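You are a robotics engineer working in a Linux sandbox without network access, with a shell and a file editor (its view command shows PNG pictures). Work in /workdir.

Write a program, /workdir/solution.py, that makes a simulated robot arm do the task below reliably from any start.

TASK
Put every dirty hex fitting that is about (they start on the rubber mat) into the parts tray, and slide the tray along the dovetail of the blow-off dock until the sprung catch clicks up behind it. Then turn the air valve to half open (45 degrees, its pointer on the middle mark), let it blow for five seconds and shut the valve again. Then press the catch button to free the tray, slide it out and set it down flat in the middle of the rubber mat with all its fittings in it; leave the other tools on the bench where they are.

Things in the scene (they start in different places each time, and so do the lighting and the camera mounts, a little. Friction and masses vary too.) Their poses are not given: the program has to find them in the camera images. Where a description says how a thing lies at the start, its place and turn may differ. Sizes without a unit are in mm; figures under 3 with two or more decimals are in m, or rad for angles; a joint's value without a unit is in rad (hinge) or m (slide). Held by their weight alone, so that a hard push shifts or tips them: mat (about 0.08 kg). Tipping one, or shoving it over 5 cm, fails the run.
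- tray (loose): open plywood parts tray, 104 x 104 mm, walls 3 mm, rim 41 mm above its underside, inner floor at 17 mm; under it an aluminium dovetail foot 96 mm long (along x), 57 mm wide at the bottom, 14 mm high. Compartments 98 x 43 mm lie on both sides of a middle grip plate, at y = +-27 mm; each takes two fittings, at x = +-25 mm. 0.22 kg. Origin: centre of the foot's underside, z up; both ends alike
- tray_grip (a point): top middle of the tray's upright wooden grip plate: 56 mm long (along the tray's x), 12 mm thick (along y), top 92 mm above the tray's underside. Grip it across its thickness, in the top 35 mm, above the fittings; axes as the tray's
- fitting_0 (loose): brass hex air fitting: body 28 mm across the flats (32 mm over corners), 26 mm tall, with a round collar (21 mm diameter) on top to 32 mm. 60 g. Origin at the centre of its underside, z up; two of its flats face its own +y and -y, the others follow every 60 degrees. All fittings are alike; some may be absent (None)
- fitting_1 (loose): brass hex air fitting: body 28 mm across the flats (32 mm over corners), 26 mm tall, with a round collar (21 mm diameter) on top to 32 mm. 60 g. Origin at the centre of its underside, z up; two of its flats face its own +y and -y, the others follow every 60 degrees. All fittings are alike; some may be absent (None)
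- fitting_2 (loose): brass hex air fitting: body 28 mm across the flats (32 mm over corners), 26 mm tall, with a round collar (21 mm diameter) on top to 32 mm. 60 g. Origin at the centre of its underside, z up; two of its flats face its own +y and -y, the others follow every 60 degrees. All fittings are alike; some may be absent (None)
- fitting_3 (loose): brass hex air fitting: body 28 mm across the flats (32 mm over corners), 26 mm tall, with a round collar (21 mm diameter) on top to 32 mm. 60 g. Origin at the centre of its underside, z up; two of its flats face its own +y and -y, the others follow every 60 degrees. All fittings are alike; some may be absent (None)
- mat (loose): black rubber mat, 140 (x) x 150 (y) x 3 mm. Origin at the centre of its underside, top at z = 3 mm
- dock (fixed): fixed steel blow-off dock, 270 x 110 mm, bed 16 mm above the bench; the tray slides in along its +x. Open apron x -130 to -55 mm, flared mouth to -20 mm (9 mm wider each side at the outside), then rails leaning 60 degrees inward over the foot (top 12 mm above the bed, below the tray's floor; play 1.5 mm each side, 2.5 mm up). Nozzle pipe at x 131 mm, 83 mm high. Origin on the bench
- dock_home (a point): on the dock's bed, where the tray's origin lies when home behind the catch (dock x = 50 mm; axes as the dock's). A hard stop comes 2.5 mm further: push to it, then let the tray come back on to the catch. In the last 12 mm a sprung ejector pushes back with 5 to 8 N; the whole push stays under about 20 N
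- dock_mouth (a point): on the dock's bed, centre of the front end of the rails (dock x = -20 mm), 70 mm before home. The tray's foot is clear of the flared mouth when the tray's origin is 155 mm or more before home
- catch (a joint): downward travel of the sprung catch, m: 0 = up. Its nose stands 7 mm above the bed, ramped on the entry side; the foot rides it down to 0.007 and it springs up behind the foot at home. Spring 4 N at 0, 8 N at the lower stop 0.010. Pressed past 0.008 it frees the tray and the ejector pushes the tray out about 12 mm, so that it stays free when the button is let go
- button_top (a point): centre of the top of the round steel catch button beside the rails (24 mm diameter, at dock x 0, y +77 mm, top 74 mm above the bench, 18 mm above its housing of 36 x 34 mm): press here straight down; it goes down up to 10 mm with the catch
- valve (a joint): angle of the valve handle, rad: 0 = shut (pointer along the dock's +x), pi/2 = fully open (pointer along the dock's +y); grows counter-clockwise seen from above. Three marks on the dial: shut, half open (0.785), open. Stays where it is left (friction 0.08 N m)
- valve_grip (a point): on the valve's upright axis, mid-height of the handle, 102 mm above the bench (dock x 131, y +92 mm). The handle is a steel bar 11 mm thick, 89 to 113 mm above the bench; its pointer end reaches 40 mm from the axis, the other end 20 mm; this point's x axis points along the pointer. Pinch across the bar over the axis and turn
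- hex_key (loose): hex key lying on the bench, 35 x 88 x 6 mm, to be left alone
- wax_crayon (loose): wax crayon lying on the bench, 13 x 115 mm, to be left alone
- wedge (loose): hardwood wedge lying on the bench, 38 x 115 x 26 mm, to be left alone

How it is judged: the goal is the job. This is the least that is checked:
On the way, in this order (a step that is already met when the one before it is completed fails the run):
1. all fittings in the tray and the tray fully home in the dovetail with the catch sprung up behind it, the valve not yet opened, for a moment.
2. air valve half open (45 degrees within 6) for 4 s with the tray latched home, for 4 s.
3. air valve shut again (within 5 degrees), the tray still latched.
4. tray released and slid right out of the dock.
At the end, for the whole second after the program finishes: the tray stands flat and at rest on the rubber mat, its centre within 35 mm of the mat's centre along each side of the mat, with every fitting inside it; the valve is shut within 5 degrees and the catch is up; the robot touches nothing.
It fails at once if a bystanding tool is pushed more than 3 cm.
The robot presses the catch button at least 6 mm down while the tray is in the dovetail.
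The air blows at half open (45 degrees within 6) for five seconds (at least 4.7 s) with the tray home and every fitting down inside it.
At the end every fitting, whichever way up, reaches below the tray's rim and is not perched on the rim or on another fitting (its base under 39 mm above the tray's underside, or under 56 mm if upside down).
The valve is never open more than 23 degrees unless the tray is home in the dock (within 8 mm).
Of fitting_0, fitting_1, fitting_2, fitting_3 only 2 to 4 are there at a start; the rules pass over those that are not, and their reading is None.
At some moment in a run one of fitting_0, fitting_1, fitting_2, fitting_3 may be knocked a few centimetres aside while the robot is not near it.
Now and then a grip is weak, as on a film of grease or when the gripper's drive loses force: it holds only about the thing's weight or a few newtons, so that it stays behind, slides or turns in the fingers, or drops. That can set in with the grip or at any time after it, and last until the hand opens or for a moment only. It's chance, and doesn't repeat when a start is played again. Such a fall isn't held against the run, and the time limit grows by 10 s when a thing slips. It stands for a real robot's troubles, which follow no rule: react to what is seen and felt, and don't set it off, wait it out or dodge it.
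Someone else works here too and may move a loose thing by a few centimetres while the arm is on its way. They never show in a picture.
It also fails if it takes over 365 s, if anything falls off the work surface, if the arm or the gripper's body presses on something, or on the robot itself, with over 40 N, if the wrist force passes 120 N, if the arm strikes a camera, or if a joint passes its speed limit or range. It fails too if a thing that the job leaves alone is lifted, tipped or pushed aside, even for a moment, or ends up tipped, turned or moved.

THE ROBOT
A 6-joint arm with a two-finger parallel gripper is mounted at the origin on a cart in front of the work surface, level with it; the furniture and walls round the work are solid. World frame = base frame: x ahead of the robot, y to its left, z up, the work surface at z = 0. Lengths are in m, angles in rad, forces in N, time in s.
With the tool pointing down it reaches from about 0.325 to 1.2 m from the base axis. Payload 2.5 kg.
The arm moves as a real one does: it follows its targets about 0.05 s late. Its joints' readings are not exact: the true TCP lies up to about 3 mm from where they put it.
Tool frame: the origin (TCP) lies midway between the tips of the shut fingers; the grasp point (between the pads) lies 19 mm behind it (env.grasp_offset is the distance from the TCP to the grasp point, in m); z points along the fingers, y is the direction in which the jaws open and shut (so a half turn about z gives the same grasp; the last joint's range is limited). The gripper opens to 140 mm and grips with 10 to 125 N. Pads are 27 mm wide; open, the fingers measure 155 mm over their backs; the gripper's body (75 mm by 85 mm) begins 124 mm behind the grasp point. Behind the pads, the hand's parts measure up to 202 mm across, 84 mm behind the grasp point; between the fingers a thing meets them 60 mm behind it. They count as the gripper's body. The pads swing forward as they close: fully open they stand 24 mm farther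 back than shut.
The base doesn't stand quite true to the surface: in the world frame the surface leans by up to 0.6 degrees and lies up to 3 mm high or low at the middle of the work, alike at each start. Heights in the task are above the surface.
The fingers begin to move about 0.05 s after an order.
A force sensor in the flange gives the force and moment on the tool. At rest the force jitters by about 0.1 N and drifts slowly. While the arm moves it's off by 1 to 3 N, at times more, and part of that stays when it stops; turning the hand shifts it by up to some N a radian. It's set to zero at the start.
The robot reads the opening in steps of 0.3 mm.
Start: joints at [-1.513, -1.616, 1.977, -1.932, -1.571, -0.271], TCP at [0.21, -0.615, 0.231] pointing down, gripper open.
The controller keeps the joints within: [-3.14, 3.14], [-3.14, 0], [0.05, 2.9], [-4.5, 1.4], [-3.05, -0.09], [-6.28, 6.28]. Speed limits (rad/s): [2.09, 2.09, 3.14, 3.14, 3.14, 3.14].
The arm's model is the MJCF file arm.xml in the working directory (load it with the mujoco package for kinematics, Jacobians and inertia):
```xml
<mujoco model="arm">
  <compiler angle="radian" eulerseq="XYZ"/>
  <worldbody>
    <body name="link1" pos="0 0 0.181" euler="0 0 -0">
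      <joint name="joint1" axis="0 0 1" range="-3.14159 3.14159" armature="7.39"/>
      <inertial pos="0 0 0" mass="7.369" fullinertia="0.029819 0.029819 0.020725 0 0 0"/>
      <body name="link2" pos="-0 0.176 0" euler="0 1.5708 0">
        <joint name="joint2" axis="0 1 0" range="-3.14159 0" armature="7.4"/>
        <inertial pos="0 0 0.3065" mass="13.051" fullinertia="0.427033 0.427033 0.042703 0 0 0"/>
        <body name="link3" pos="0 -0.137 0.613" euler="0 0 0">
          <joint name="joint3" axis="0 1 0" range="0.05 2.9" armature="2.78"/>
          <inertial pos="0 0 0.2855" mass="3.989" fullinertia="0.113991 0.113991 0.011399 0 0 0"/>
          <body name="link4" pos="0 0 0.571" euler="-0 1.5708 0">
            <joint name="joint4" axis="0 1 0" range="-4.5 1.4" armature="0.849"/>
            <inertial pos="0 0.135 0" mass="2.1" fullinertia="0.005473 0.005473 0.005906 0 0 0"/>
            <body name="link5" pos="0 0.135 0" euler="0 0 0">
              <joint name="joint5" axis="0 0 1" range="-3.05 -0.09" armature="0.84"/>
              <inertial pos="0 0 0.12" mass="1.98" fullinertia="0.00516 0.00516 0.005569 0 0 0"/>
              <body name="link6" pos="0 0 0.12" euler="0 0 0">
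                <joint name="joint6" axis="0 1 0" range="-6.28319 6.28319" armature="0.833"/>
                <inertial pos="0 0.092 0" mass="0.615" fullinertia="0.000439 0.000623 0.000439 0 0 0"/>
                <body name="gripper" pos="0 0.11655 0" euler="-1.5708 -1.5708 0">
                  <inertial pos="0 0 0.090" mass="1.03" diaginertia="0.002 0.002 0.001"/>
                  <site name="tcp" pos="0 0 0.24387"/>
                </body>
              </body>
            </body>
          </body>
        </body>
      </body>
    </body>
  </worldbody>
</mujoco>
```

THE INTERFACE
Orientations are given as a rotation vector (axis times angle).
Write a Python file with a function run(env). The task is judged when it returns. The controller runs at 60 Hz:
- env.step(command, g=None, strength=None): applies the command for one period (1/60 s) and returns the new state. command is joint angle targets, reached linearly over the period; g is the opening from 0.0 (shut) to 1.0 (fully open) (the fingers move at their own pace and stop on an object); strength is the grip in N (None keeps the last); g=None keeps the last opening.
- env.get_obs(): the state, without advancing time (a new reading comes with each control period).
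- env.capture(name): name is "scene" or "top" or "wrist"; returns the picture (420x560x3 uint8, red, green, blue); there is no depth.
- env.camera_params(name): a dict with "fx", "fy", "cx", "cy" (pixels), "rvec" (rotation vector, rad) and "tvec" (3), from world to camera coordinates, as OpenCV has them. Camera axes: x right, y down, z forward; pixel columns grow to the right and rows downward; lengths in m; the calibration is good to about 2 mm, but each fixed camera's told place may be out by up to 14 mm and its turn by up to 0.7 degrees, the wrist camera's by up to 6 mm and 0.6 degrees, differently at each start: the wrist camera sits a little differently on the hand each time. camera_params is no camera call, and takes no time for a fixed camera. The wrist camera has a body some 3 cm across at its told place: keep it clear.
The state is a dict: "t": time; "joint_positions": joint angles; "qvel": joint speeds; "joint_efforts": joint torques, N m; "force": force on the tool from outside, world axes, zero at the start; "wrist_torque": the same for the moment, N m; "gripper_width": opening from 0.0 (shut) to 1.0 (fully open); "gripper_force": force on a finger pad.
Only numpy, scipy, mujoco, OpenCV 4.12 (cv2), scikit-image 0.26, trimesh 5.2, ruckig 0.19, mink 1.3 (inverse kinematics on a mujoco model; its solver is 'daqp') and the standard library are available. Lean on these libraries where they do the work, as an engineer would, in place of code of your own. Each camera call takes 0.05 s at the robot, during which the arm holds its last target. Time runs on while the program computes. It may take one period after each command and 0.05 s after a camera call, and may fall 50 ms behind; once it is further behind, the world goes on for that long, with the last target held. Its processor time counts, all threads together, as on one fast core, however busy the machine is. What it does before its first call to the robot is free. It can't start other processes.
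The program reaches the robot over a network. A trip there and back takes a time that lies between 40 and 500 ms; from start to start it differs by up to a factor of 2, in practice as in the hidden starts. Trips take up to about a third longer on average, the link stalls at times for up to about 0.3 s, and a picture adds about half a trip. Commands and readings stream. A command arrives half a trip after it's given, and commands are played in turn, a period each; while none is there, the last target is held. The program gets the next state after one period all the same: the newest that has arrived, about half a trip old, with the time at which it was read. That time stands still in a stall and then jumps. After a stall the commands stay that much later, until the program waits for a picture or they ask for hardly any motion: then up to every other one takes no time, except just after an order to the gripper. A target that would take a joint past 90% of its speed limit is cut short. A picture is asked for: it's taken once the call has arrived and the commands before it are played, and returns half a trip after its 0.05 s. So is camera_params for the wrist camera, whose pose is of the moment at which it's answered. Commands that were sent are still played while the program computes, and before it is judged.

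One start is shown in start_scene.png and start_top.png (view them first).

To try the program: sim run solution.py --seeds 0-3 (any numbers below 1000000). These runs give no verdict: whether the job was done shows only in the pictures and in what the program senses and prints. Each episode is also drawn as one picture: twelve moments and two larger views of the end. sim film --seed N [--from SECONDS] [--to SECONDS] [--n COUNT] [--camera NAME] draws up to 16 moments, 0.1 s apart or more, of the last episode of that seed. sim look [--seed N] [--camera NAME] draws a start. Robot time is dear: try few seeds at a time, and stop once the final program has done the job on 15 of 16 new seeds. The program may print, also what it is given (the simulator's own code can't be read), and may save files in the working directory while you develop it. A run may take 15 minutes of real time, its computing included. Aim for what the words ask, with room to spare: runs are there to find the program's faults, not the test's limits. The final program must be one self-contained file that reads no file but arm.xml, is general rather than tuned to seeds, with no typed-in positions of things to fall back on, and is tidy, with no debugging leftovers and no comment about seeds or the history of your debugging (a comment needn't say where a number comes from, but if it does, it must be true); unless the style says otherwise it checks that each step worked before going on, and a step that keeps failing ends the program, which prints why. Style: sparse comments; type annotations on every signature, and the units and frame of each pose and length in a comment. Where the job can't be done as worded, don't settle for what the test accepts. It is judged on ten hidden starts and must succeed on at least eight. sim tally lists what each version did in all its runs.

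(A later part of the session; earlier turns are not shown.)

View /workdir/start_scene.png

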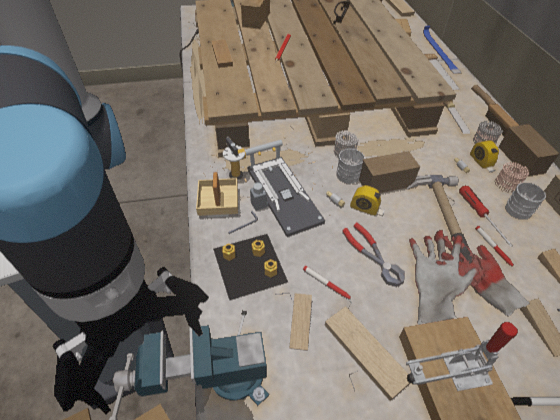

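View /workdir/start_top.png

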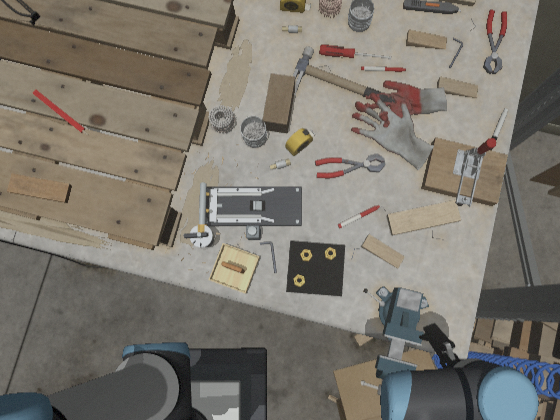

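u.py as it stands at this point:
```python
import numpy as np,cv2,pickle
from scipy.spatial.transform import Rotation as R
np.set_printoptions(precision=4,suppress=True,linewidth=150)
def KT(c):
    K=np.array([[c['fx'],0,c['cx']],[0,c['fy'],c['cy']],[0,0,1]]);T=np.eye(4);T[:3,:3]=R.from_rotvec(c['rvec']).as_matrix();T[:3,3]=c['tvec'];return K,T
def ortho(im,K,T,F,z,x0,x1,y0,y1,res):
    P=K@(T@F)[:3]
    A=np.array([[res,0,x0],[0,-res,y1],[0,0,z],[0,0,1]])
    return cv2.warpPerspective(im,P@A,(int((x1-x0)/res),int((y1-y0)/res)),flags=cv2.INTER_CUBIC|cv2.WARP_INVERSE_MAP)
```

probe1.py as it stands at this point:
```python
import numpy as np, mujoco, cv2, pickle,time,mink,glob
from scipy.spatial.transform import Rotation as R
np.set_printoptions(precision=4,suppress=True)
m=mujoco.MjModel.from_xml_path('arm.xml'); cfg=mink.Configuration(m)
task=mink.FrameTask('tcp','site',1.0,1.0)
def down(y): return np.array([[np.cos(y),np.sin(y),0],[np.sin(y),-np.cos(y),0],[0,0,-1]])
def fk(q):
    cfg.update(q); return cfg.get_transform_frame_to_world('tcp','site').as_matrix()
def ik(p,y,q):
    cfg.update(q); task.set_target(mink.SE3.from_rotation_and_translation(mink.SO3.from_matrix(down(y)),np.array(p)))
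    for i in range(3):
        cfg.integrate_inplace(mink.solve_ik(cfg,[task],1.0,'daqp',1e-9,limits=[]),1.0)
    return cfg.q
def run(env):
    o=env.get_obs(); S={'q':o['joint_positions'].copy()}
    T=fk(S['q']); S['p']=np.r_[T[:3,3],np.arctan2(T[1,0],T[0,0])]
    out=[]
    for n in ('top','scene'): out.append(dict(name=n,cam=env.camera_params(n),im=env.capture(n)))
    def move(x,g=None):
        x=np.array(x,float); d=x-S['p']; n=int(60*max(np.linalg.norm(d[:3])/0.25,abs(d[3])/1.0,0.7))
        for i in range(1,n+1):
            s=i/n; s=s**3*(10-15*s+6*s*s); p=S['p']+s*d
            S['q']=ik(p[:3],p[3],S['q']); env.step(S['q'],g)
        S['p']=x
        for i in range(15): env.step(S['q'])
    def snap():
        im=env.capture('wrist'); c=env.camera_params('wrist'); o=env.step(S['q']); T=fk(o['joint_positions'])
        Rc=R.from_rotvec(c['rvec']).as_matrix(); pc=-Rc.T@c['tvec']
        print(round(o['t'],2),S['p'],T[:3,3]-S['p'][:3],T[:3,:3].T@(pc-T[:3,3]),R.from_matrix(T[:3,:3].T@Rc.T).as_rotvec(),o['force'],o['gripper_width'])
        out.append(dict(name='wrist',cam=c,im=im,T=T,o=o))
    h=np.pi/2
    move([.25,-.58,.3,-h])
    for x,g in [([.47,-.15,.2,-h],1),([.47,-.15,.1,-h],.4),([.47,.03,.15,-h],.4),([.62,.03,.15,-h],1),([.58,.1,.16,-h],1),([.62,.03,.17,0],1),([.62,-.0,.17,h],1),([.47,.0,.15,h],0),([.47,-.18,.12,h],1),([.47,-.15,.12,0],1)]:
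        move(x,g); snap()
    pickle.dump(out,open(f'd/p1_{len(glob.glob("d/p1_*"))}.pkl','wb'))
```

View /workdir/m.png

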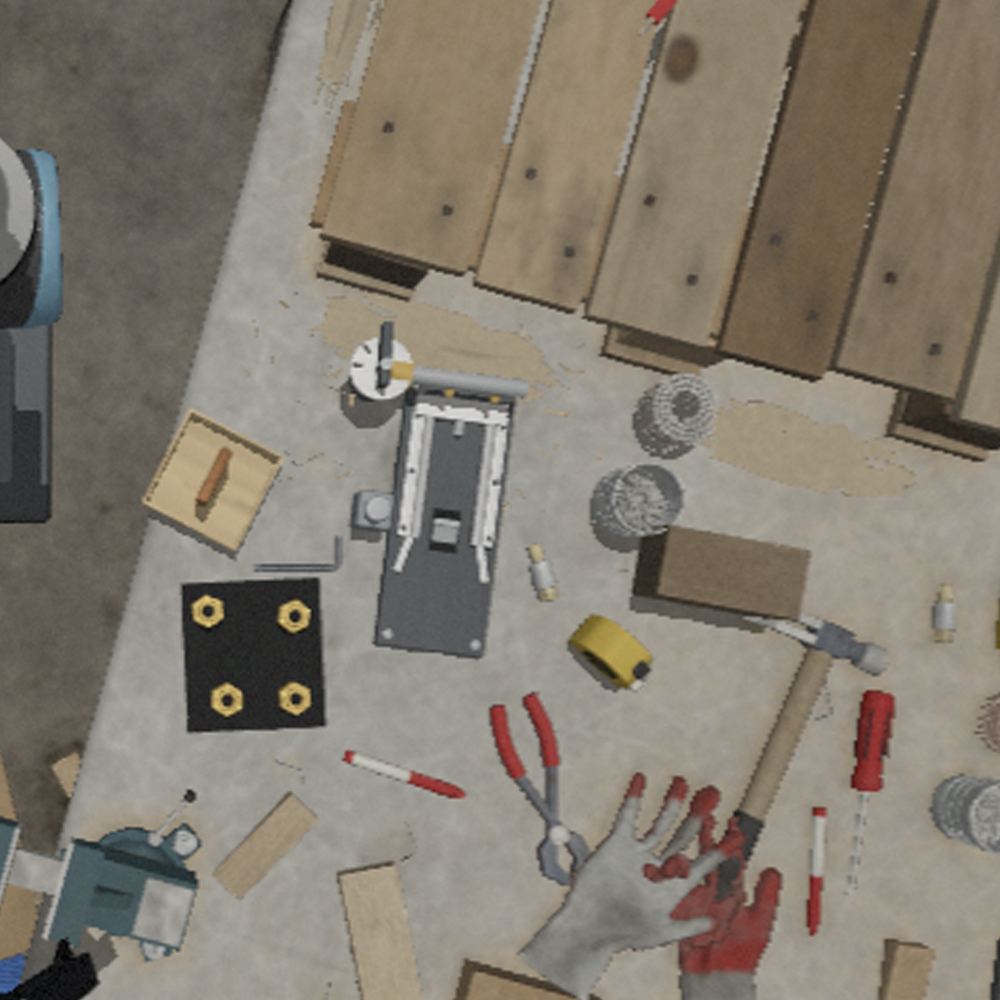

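```bash
cd /workdir; python - <<'E'
s=open('probe1.py').read()
s=s.replace("def down(y): return np.array([[np.cos(y),np.sin(y),0],[np.sin(y),-np.cos(y),0],[0,0,-1]])","def down(y): return np.array([[np.cos(y[0]),np.sin(y[0]),0],[np.sin(y[0]),-np.cos(y[0]),0],[0,0,-1]])@R.from_euler('y',y[1]).as_matrix()")
s=s.replace("np.arctan2(T[1,0],T[0,0])]","np.arctan2(T[1,0],T[0,0]),0]").replace("ik(p[:3],p[3],","ik(p[:3],p[3:],")
a=s.index("    move([.25"); b=s.index("    pickle.dump")
s=s[:a]+'''    move([.25,-.58,.3,-h,0])
    def view(p,yaw,dist,tilt=0,g=1):
        Rm=down((yaw,tilt)); rel=np.array([.078-.1*dist,-.017,-.224+dist])
        move(np.r_[np.array(p)-Rm@rel,yaw,tilt],g); snap()
    D=[.645,-.22,.016]; Tr=[.415,-.18,.04]; M=[.455,-.355,.02]; a=1.45
    view(M,-h,.36); view(M,-h,.28,g=.35); view(Tr,-h,.36,g=.35); view(Tr,-h,.31,g=.2)
    view(D,a-2*h,.40); view(D,a-h,.38); view(D,a-h,.38,.4); view(D,a-h,.38,-.3); view(D,a,.40)
    view([.59,-.09,.1],a,.28);view([.635,-.28,.016],a,.33,g=0); view(Tr,1.1,.33); view(Tr,1.1-h,.33,.3); view(M,0,.33,.3)
'''+s[b:].replace('p1_','p2_')
open('probe2.py','w').write(s)
E
sim run probe2.py --seeds 0 | cut -c1-150
python -c "
import pickle,cv2,numpy as np
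o=pickle.load(open('d/p2_0.pkl','rb'))
ims=[v['im'][...,::-1] for v in o[2:]]+[o[0]['im']]
cv2.imwrite('m.png',np.vstack([np.hstack(ims[i:i+3]) for i in (0,3,6,9,12)]))
"
```

View /workdir/m.png

```text
seed 0: ran (37.45 s)
  peaks (forces smoothed over 0.04 s; joint_speed as a share of its limit): {'wrist_N': 7.26, 'joint_speed': 0.69}
  printed:
    4.97 [ 0.438  -0.313   0.156  -1.5708  0.    ] [0. 0. 0.] [ 0.0784 -0.0174 -0.2242] [-0.1839 -0.1844  1.5624] [ 1.1615 -0.4905  0.1551] 0.99896428
    6.98 [ 0.438  -0.305   0.076  -1.5708  0.    ] [-0. -0. -0.] [ 0.0784 -0.0174 -0.2242] [-0.1839 -0.1843  1.5622] [ 1.4679 -0.3418  0.0781] 0.34903
    9.24 [ 0.398  -0.138   0.176  -1.5708  0.    ] [ 0. -0.  0.] [ 0.0784 -0.0174 -0.2242] [-0.184  -0.1843  1.5622] [ 1.263  -0.8394 -0.0246] 0.34903
    11.37 [ 0.398  -0.133   0.126  -1.5708  0.    ] [ 0. -0.  0.] [ 0.0784 -0.0174 -0.2242] [-0.184  -0.1843  1.5623] [ 1.1731 -0.3388  0.3854] 0.1997
    13.68 [ 0.6327 -0.1802  0.192  -1.6916  0.    ] [-0.  0. -0.] [ 0.0784 -0.0174 -0.2242] [-0.1839 -0.1843  1.5623] [ 1.8496 -0.6825 -0.1464] 0.9989
    16.69 [ 0.6032 -0.2321  0.172  -0.1208  0.    ] [ 0. -0.  0.] [ 0.0784 -0.0174 -0.2242] [-0.1839 -0.1844  1.5623] [-4.6529 -1.0486 -0.1313] 0.9989
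    18.73 [ 0.5461 -0.2251  0.1441 -0.1208  0.4   ] [-0. -0.  0.] [ 0.0784 -0.0174 -0.2242] [-0.1839 -0.1843  1.5623] [-4.0535 -1.5726 -1.4624] 0.9989
    20.77 [ 0.6508 -0.2378  0.1769 -0.1208 -0.3   ] [-0.  0.  0.] [ 0.0784 -0.0174 -0.2242] [-0.1839 -0.1843  1.5623] [-5.1844 -1.7307  1.1527] 0.9989
    23.78 [ 0.6573 -0.2598  0.192   1.45    0.    ] [ 0.  0. -0.] [ 0.0784 -0.0174 -0.2242] [-0.184  -0.1843  1.5623] [-3.9099 -8.4093  0.0491] 0.9989
    25.96 [ 0.6009 -0.1417  0.156   1.45    0.    ] [-0. -0. -0.] [ 0.0784 -0.0174 -0.2242] [-0.184  -0.1843  1.5623] [-4.1669 -9.0793 -0.2307] 0.9989
    28.04 [ 0.6465 -0.3267  0.122   1.45    0.    ] [-0.  0. -0.] [ 0.0784 -0.0174 -0.2242] [-0.1839 -0.1843  1.5623] [-3.9074 -8.4628 -0.0705] 0.0
    30.52 [ 0.4097 -0.2278  0.146   1.1     0.    ] [ 0. -0.  0.] [ 0.0784 -0.0174 -0.2242] [-0.1838 -0.1843  1.5623] [-4.69   -7.5889 -0.1326] 0.9989
    33.58 [ 0.3411 -0.1614  0.128  -0.4708  0.3   ] [-0.  0. -0.] [ 0.0784 -0.0174 -0.2242] [-0.1839 -0.1843  1.5623] [-3.1607 -0.9838 -0.9396] 0.9989
    35.77 [ 0.3807 -0.372   0.108   0.      0.3   ] [-0. -0. -0.] [ 0.0784 -0.0174 -0.2242] [-0.1839 -0.1843  1.5623] [-5.0769 -2.131  -1.3984] 0.9989
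seed 0 drawn, picture: /workdir/pics/film_3_0.png
1 run
```

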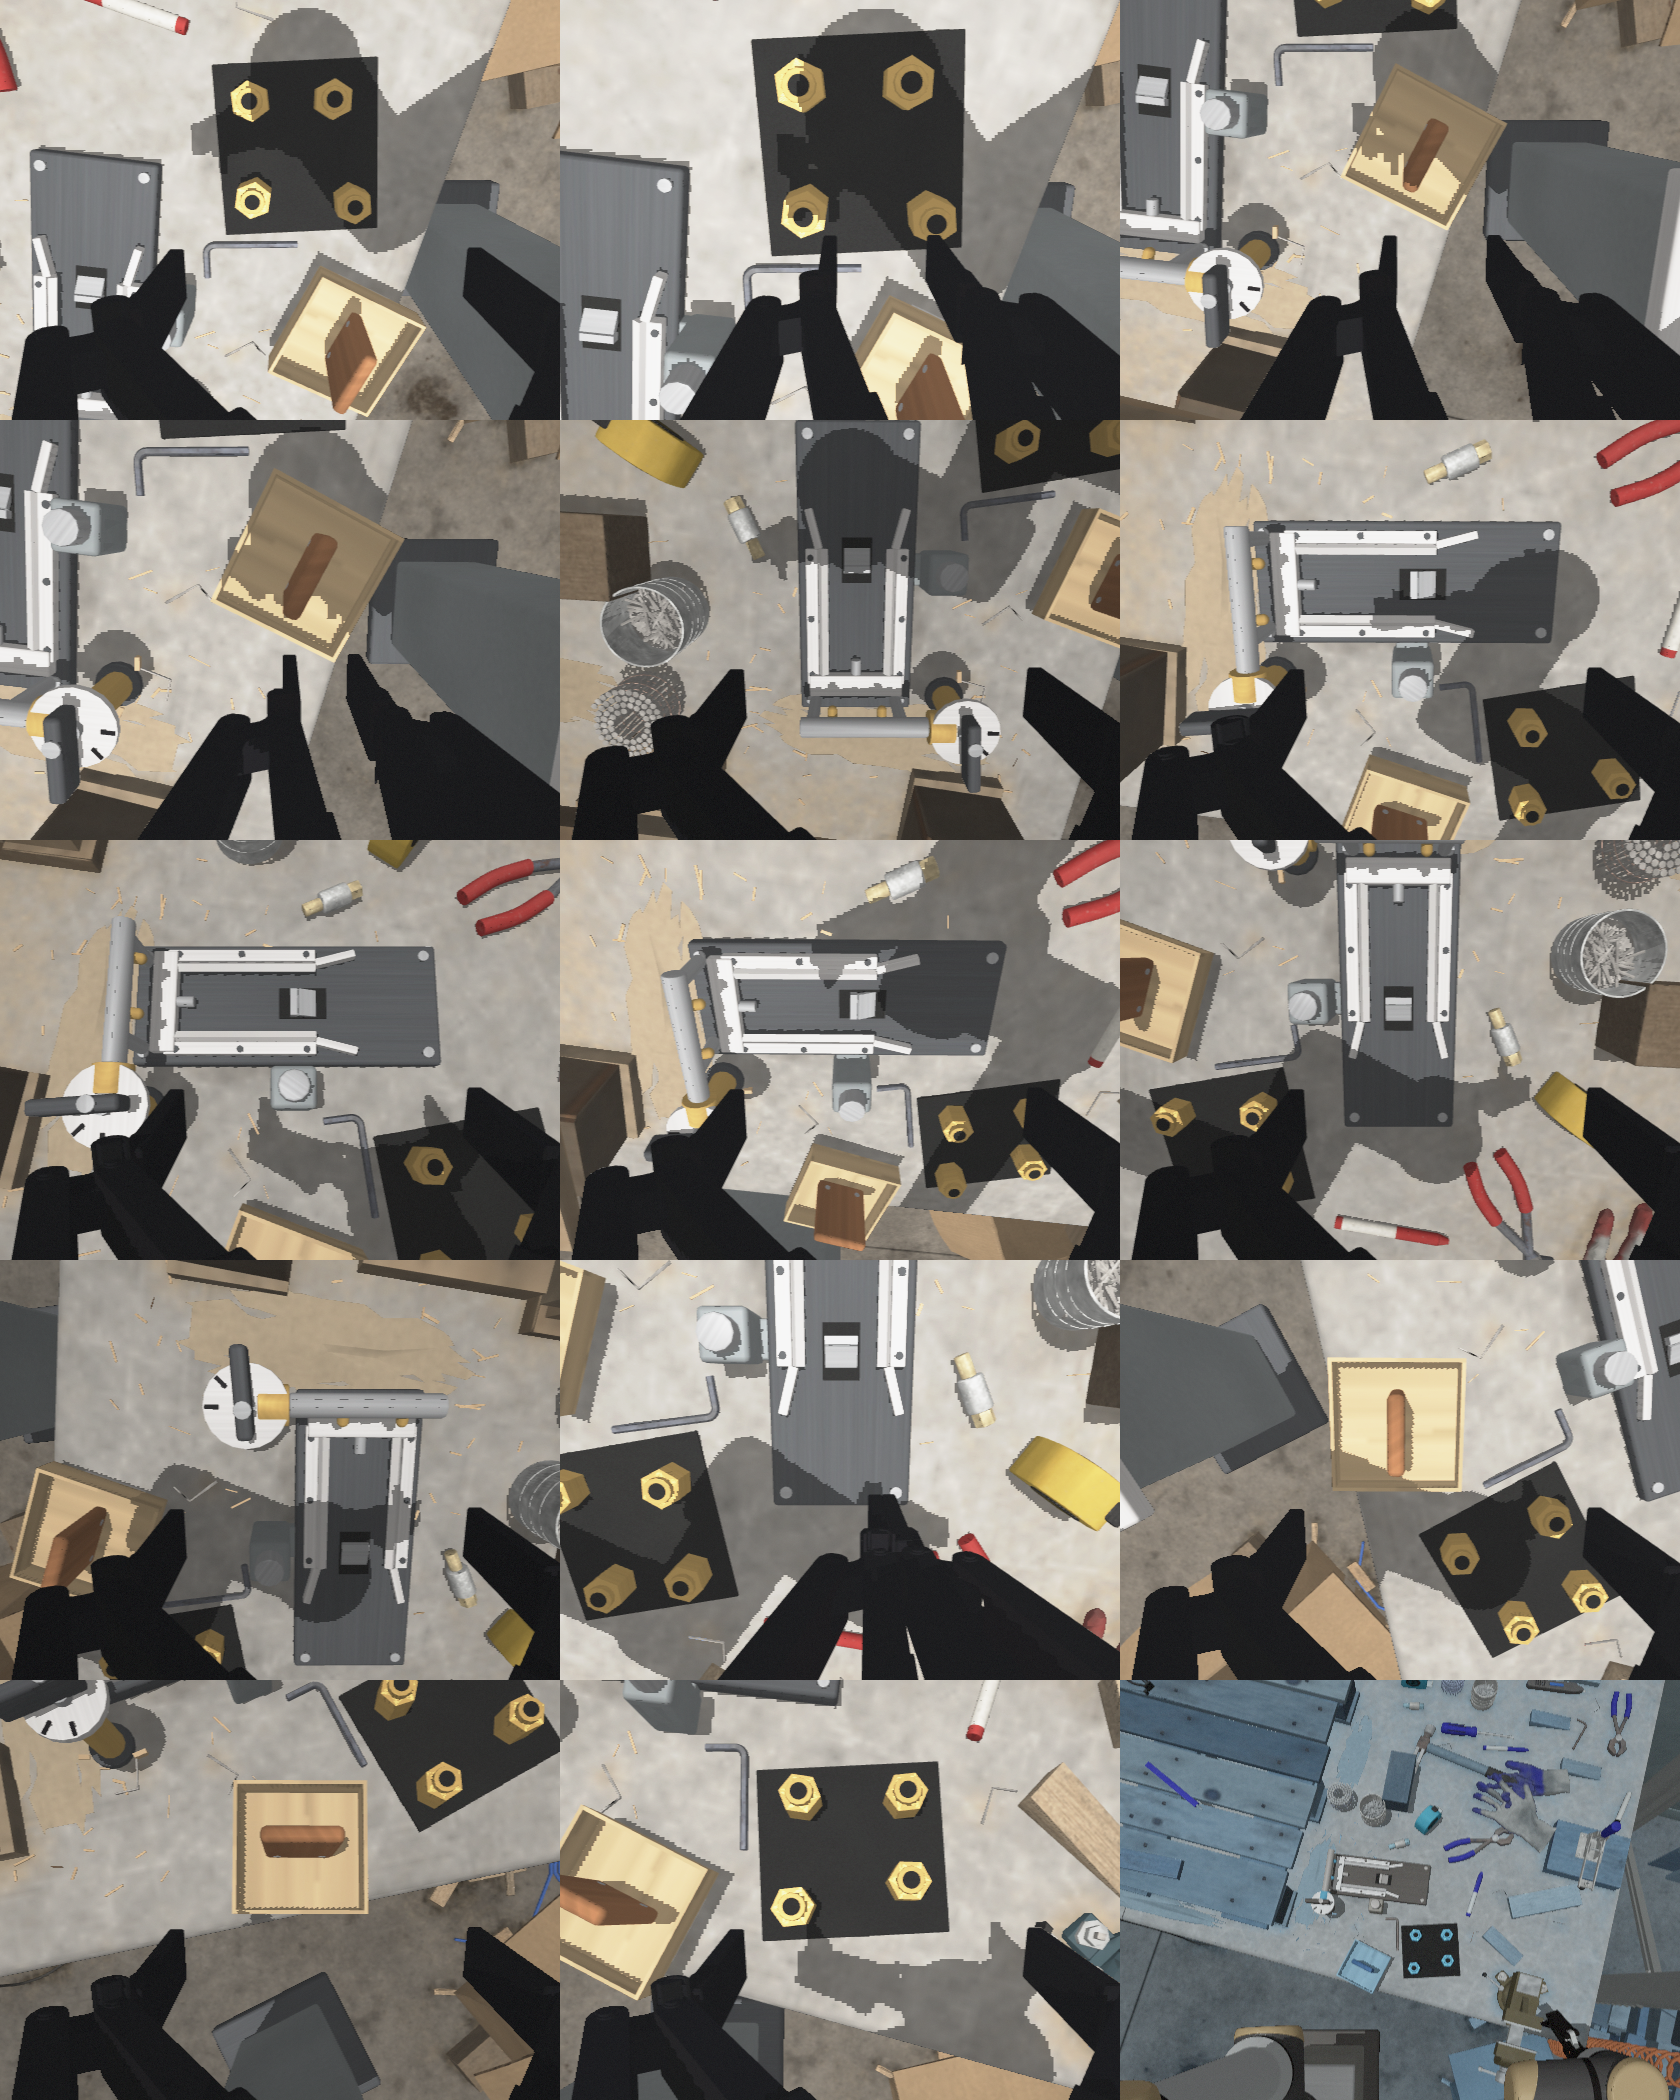

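```bash
cd /workdir; python -c "
from u import *
o=pickle.load(open('d/p2_0.pkl','rb'))[2:]
z=lambda i,x,y,w,h,s:cv2.resize(o[i]['im'][y:y+h,x:x+w,::-1],None,fx=s,fy=s,interpolation=cv2.INTER_CUBIC)
cv2.imwrite('m.png',np.vstack([z(6,20,70,440,240,4),np.hstack([z(10,130,0,220,220,4),z(9,190,70,220,220,4)])]))
cv2.imwrite('m2.png',np.vstack([np.hstack([z(3,200,35,220,220,4),z(11,170,60,220,220,4)]),np.hstack([z(1,190,35,220,220,4),z(13,180,60,220,220,4)])]))
"
```

View /workdir/m.png

View /workdir/m2.png

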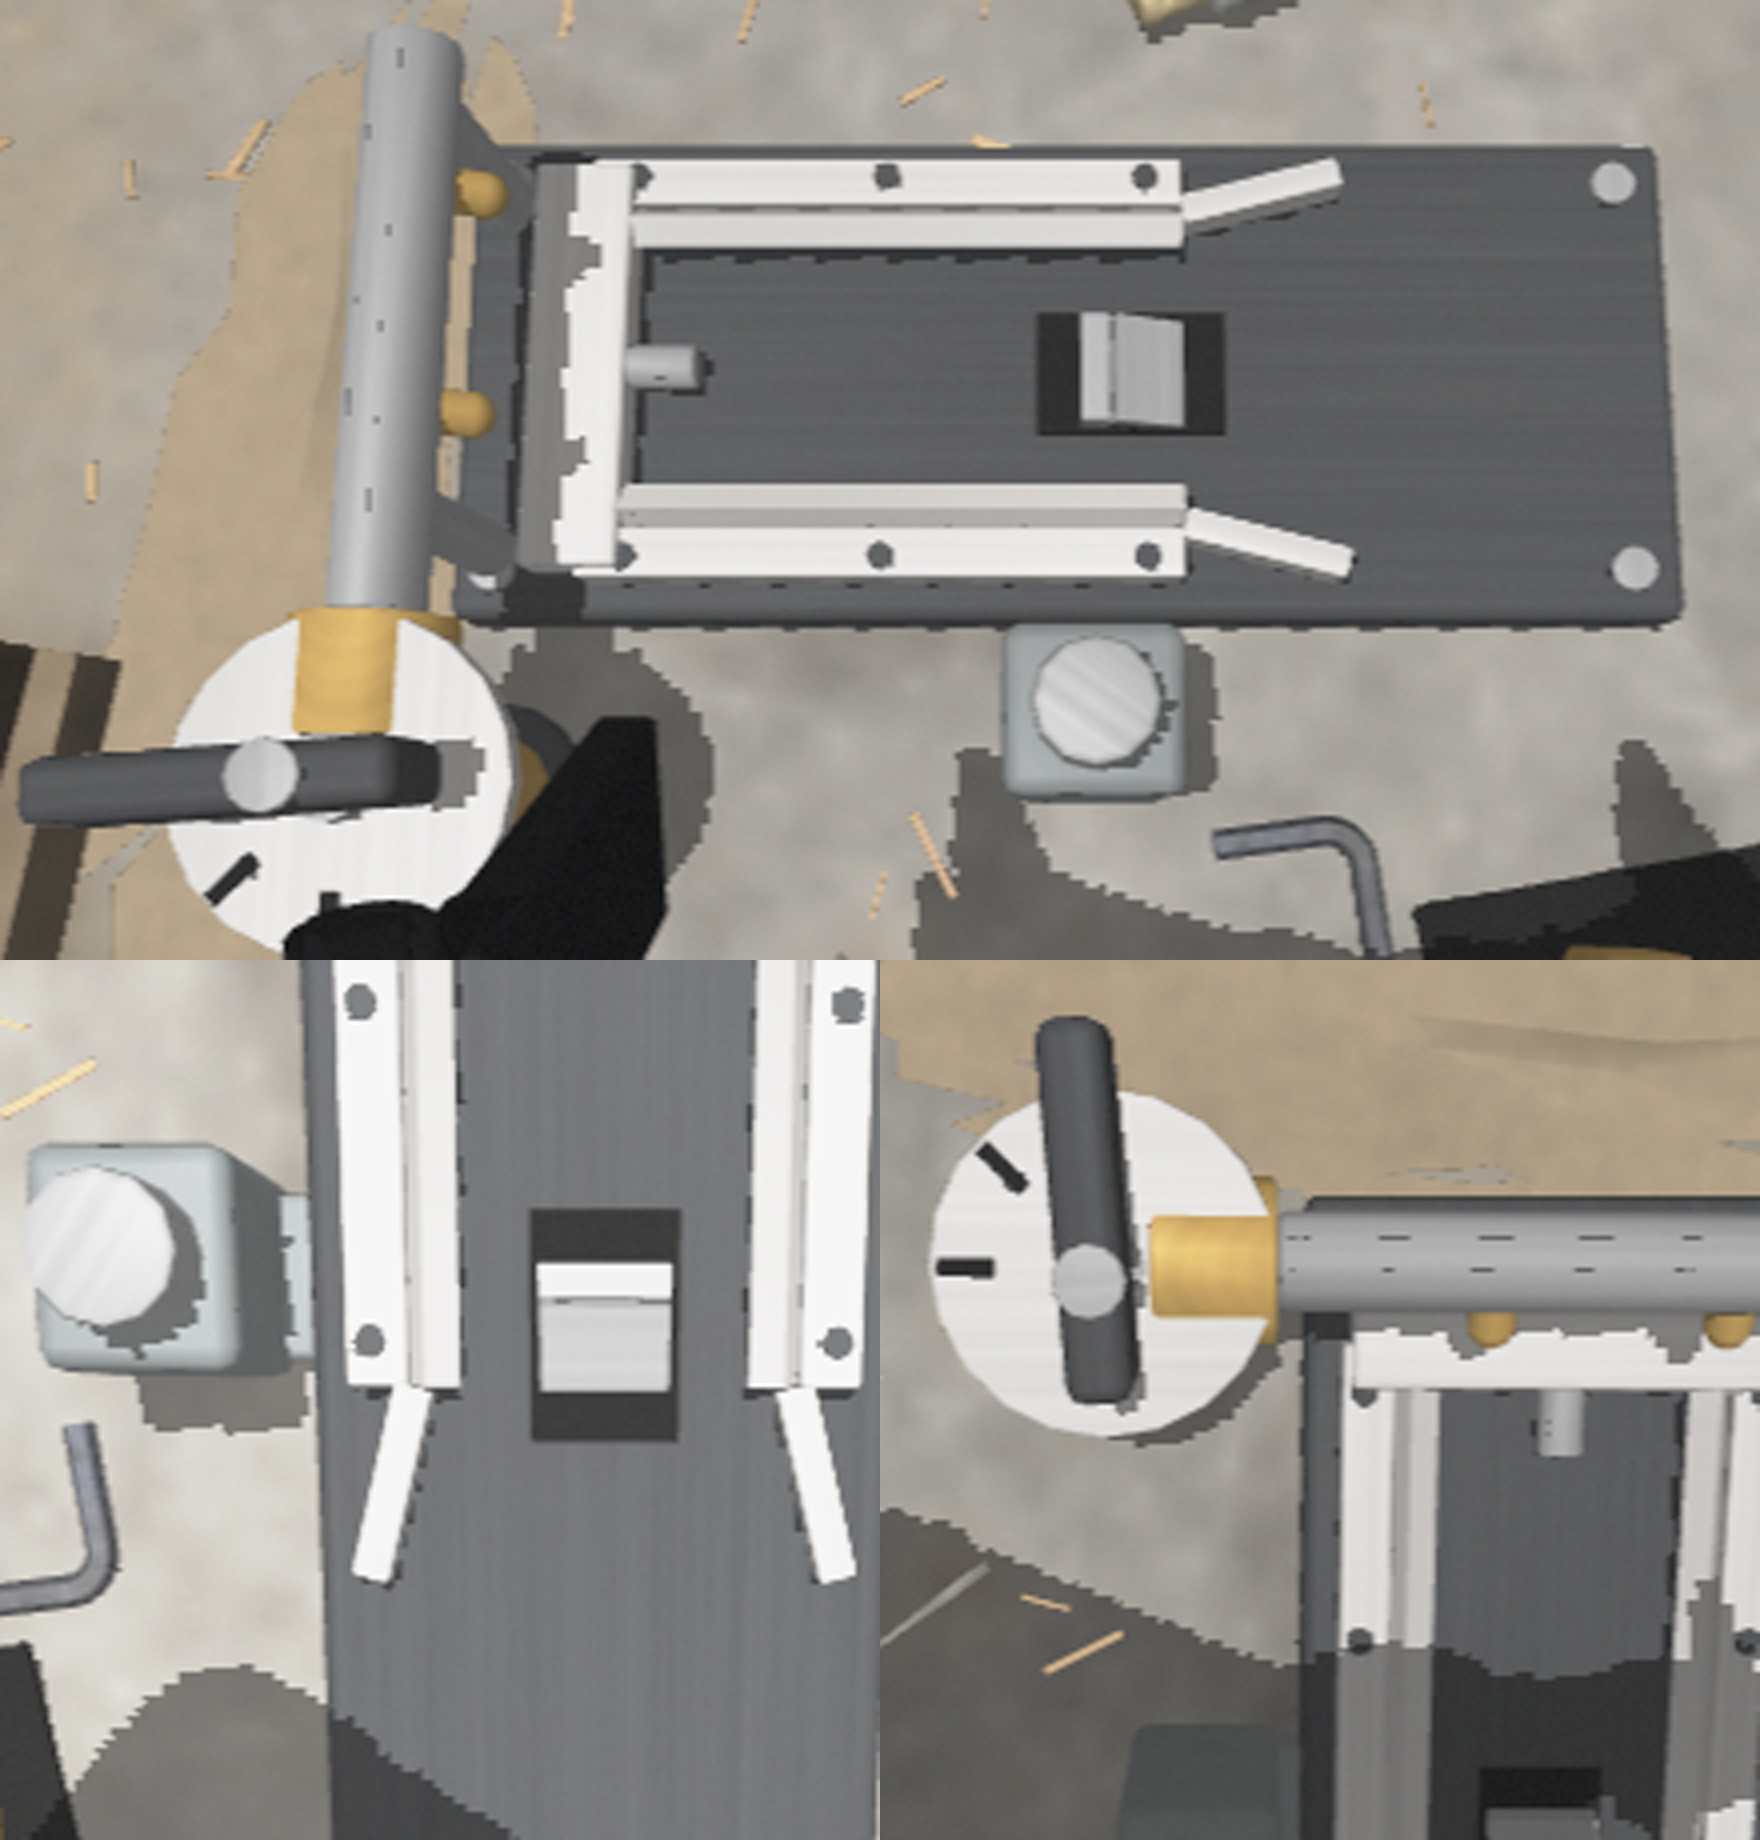

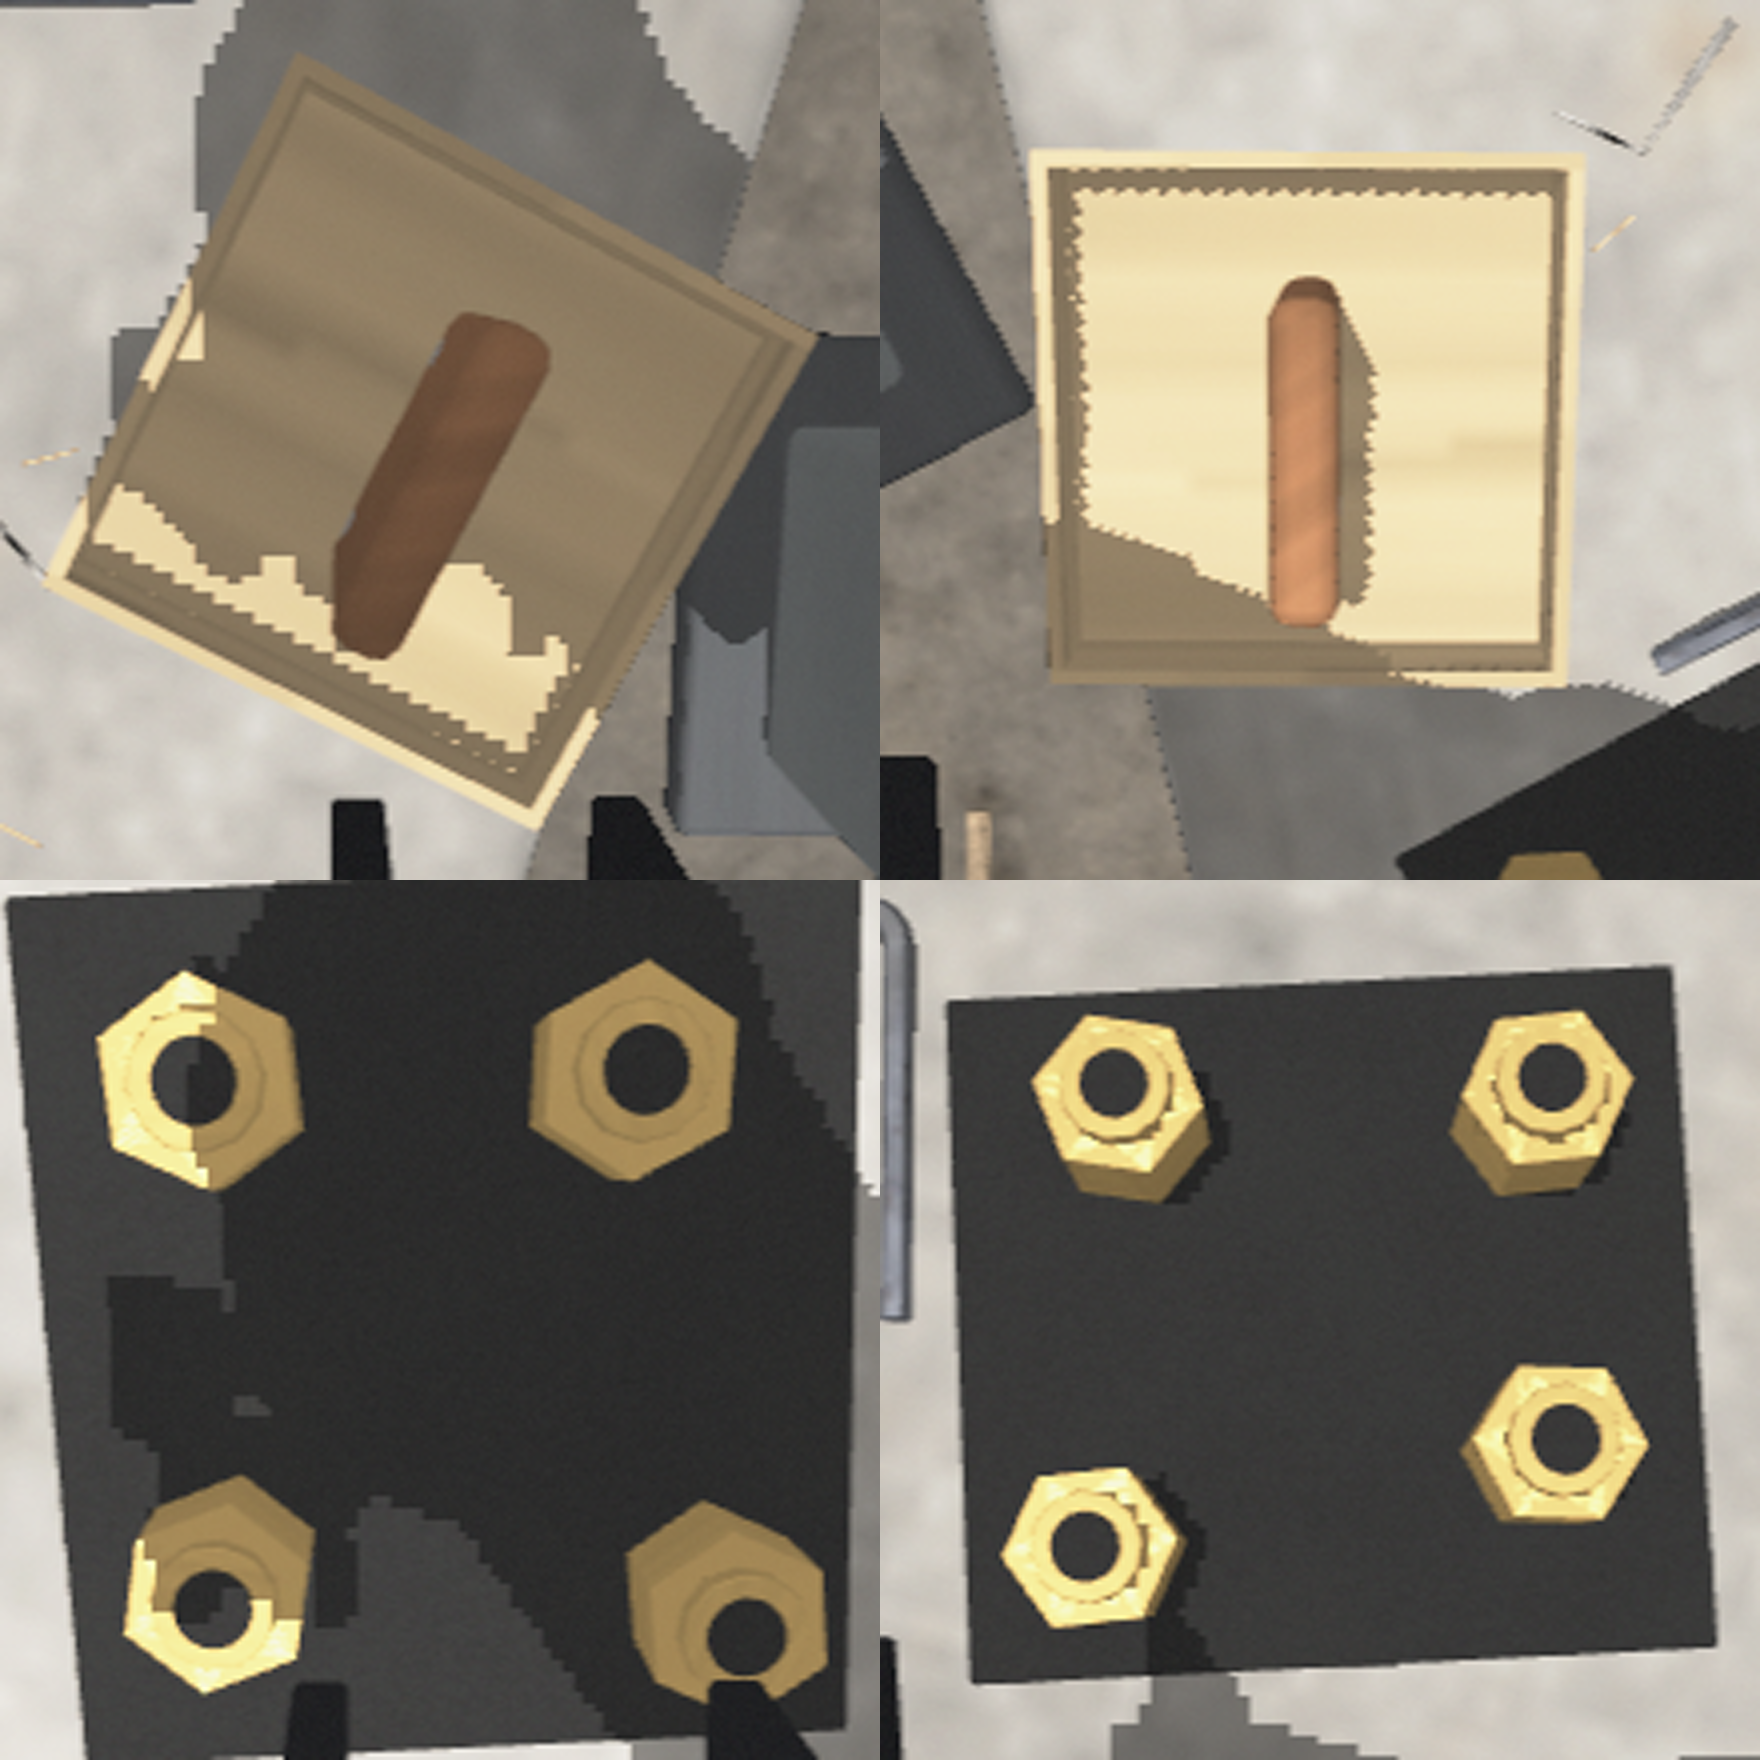

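```bash
cd /workdir; cat > t1.py <<'E'
from u import *
from scipy.optimize import least_squares
o=pickle.load(open('d/p2_0.pkl','rb'))[2:]
def pose(v):
    T=np.eye(4);T[:3,:3]=R.from_rotvec(v[3:]).as_matrix();T[:3,3]=v[:3];return T
K,T0=KT(o[0]['cam']); X0=np.linalg.inv(T0@o[0]['T'])
sift=cv2.SIFT_create(contrastThreshold=0.015); F=[]
for v in o:
    g=cv2.cvtColor(v['im'],cv2.COLOR_RGB2GRAY); m=np.zeros_like(g); m[:235]=1
    F.append(sift.detectAndCompute(g,m))
M=[]
def epi(p,i,j,a,b):
    X=X0@pose(p[:6]); Kk=K.copy(); Kk[0,0]+=p[6];Kk[1,1]+=p[6];Kk[0,2]+=p[7];Kk[1,2]+=p[8]
    A=o[i]['T']@X;B=o[j]['T']@X; Ki=np.linalg.inv(Kk)
    ra=np.c_[a,np.ones(len(a))]@Ki.T@A[:3,:3].T; rb=np.c_[b,np.ones(len(a))]@Ki.T@B[:3,:3].T
    t=B[:3,3]-A[:3,3]; n=np.cross(t,ra); n/=np.linalg.norm(n,axis=1)[:,None]
    return (n*rb).sum(1)*420
for i in range(14):
  for j in range(i):
    ms=[m for m,n in cv2.BFMatcher().knnMatch(F[i][1],F[j][1],k=2) if m.distance<.65*n.distance]
    if len(ms)<8: continue
    a=np.array([F[i][0][m.queryIdx].pt for m in ms])-.25;b=np.array([F[j][0][m.trainIdx].pt for m in ms])-.25
    k=abs(epi(np.zeros(9),i,j,a,b))<25
    M.append((i,j,a[k],b[k]))
for free in (1e3,.1):
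  r=least_squares(lambda p:np.concatenate([epi(p,*m) for m in M]+[p[6:]*free]),np.zeros(9),loss='cauchy',f_scale=.5,x_scale=[.001]*6+[1]*3)
  print(r.x,len(r.fun),np.median(abs(r.fun)))
  if free>1: X=X0@pose(r.x[:6]); np.save('d/X.npy',X); print(X0,X)
D=pose(np.array([.645,-.22,0,0,0,1.45]))
cv2.imwrite('m.png',np.vstack([ortho(o[i]['im'],K,np.linalg.inv(o[i]['T']@X),D,z,-.16,.2,-.07,.13,.00025)[...,::-1] for i,z in((6,.016),(8,.028))]))
E
python t1.py
```

View /workdir/m.png

```text
[-0.0041 -0.0025  0.0009  0.0019  0.009  -0.0009  0.     -0.      0.    ] 1114 0.2650568078117488
[[ 0.0006 -0.9726 -0.2324  0.0784]
 [ 1.      0.0006 -0.0002 -0.0174]
 [ 0.0003 -0.2324  0.9726 -0.2242]
 [ 0.      0.      0.      1.    ]] [[ 0.0035 -0.973  -0.2306  0.0807]
 [ 1.      0.0015  0.0088 -0.0214]
 [-0.0082 -0.2306  0.973  -0.2227]
 [ 0.      0.      0.      1.    ]]
[-0.0041 -0.0023 -0.0006  0.0011  0.0089 -0.0008  1.7594 -0.0797  0.5633] 1114 0.26759691231269367
```

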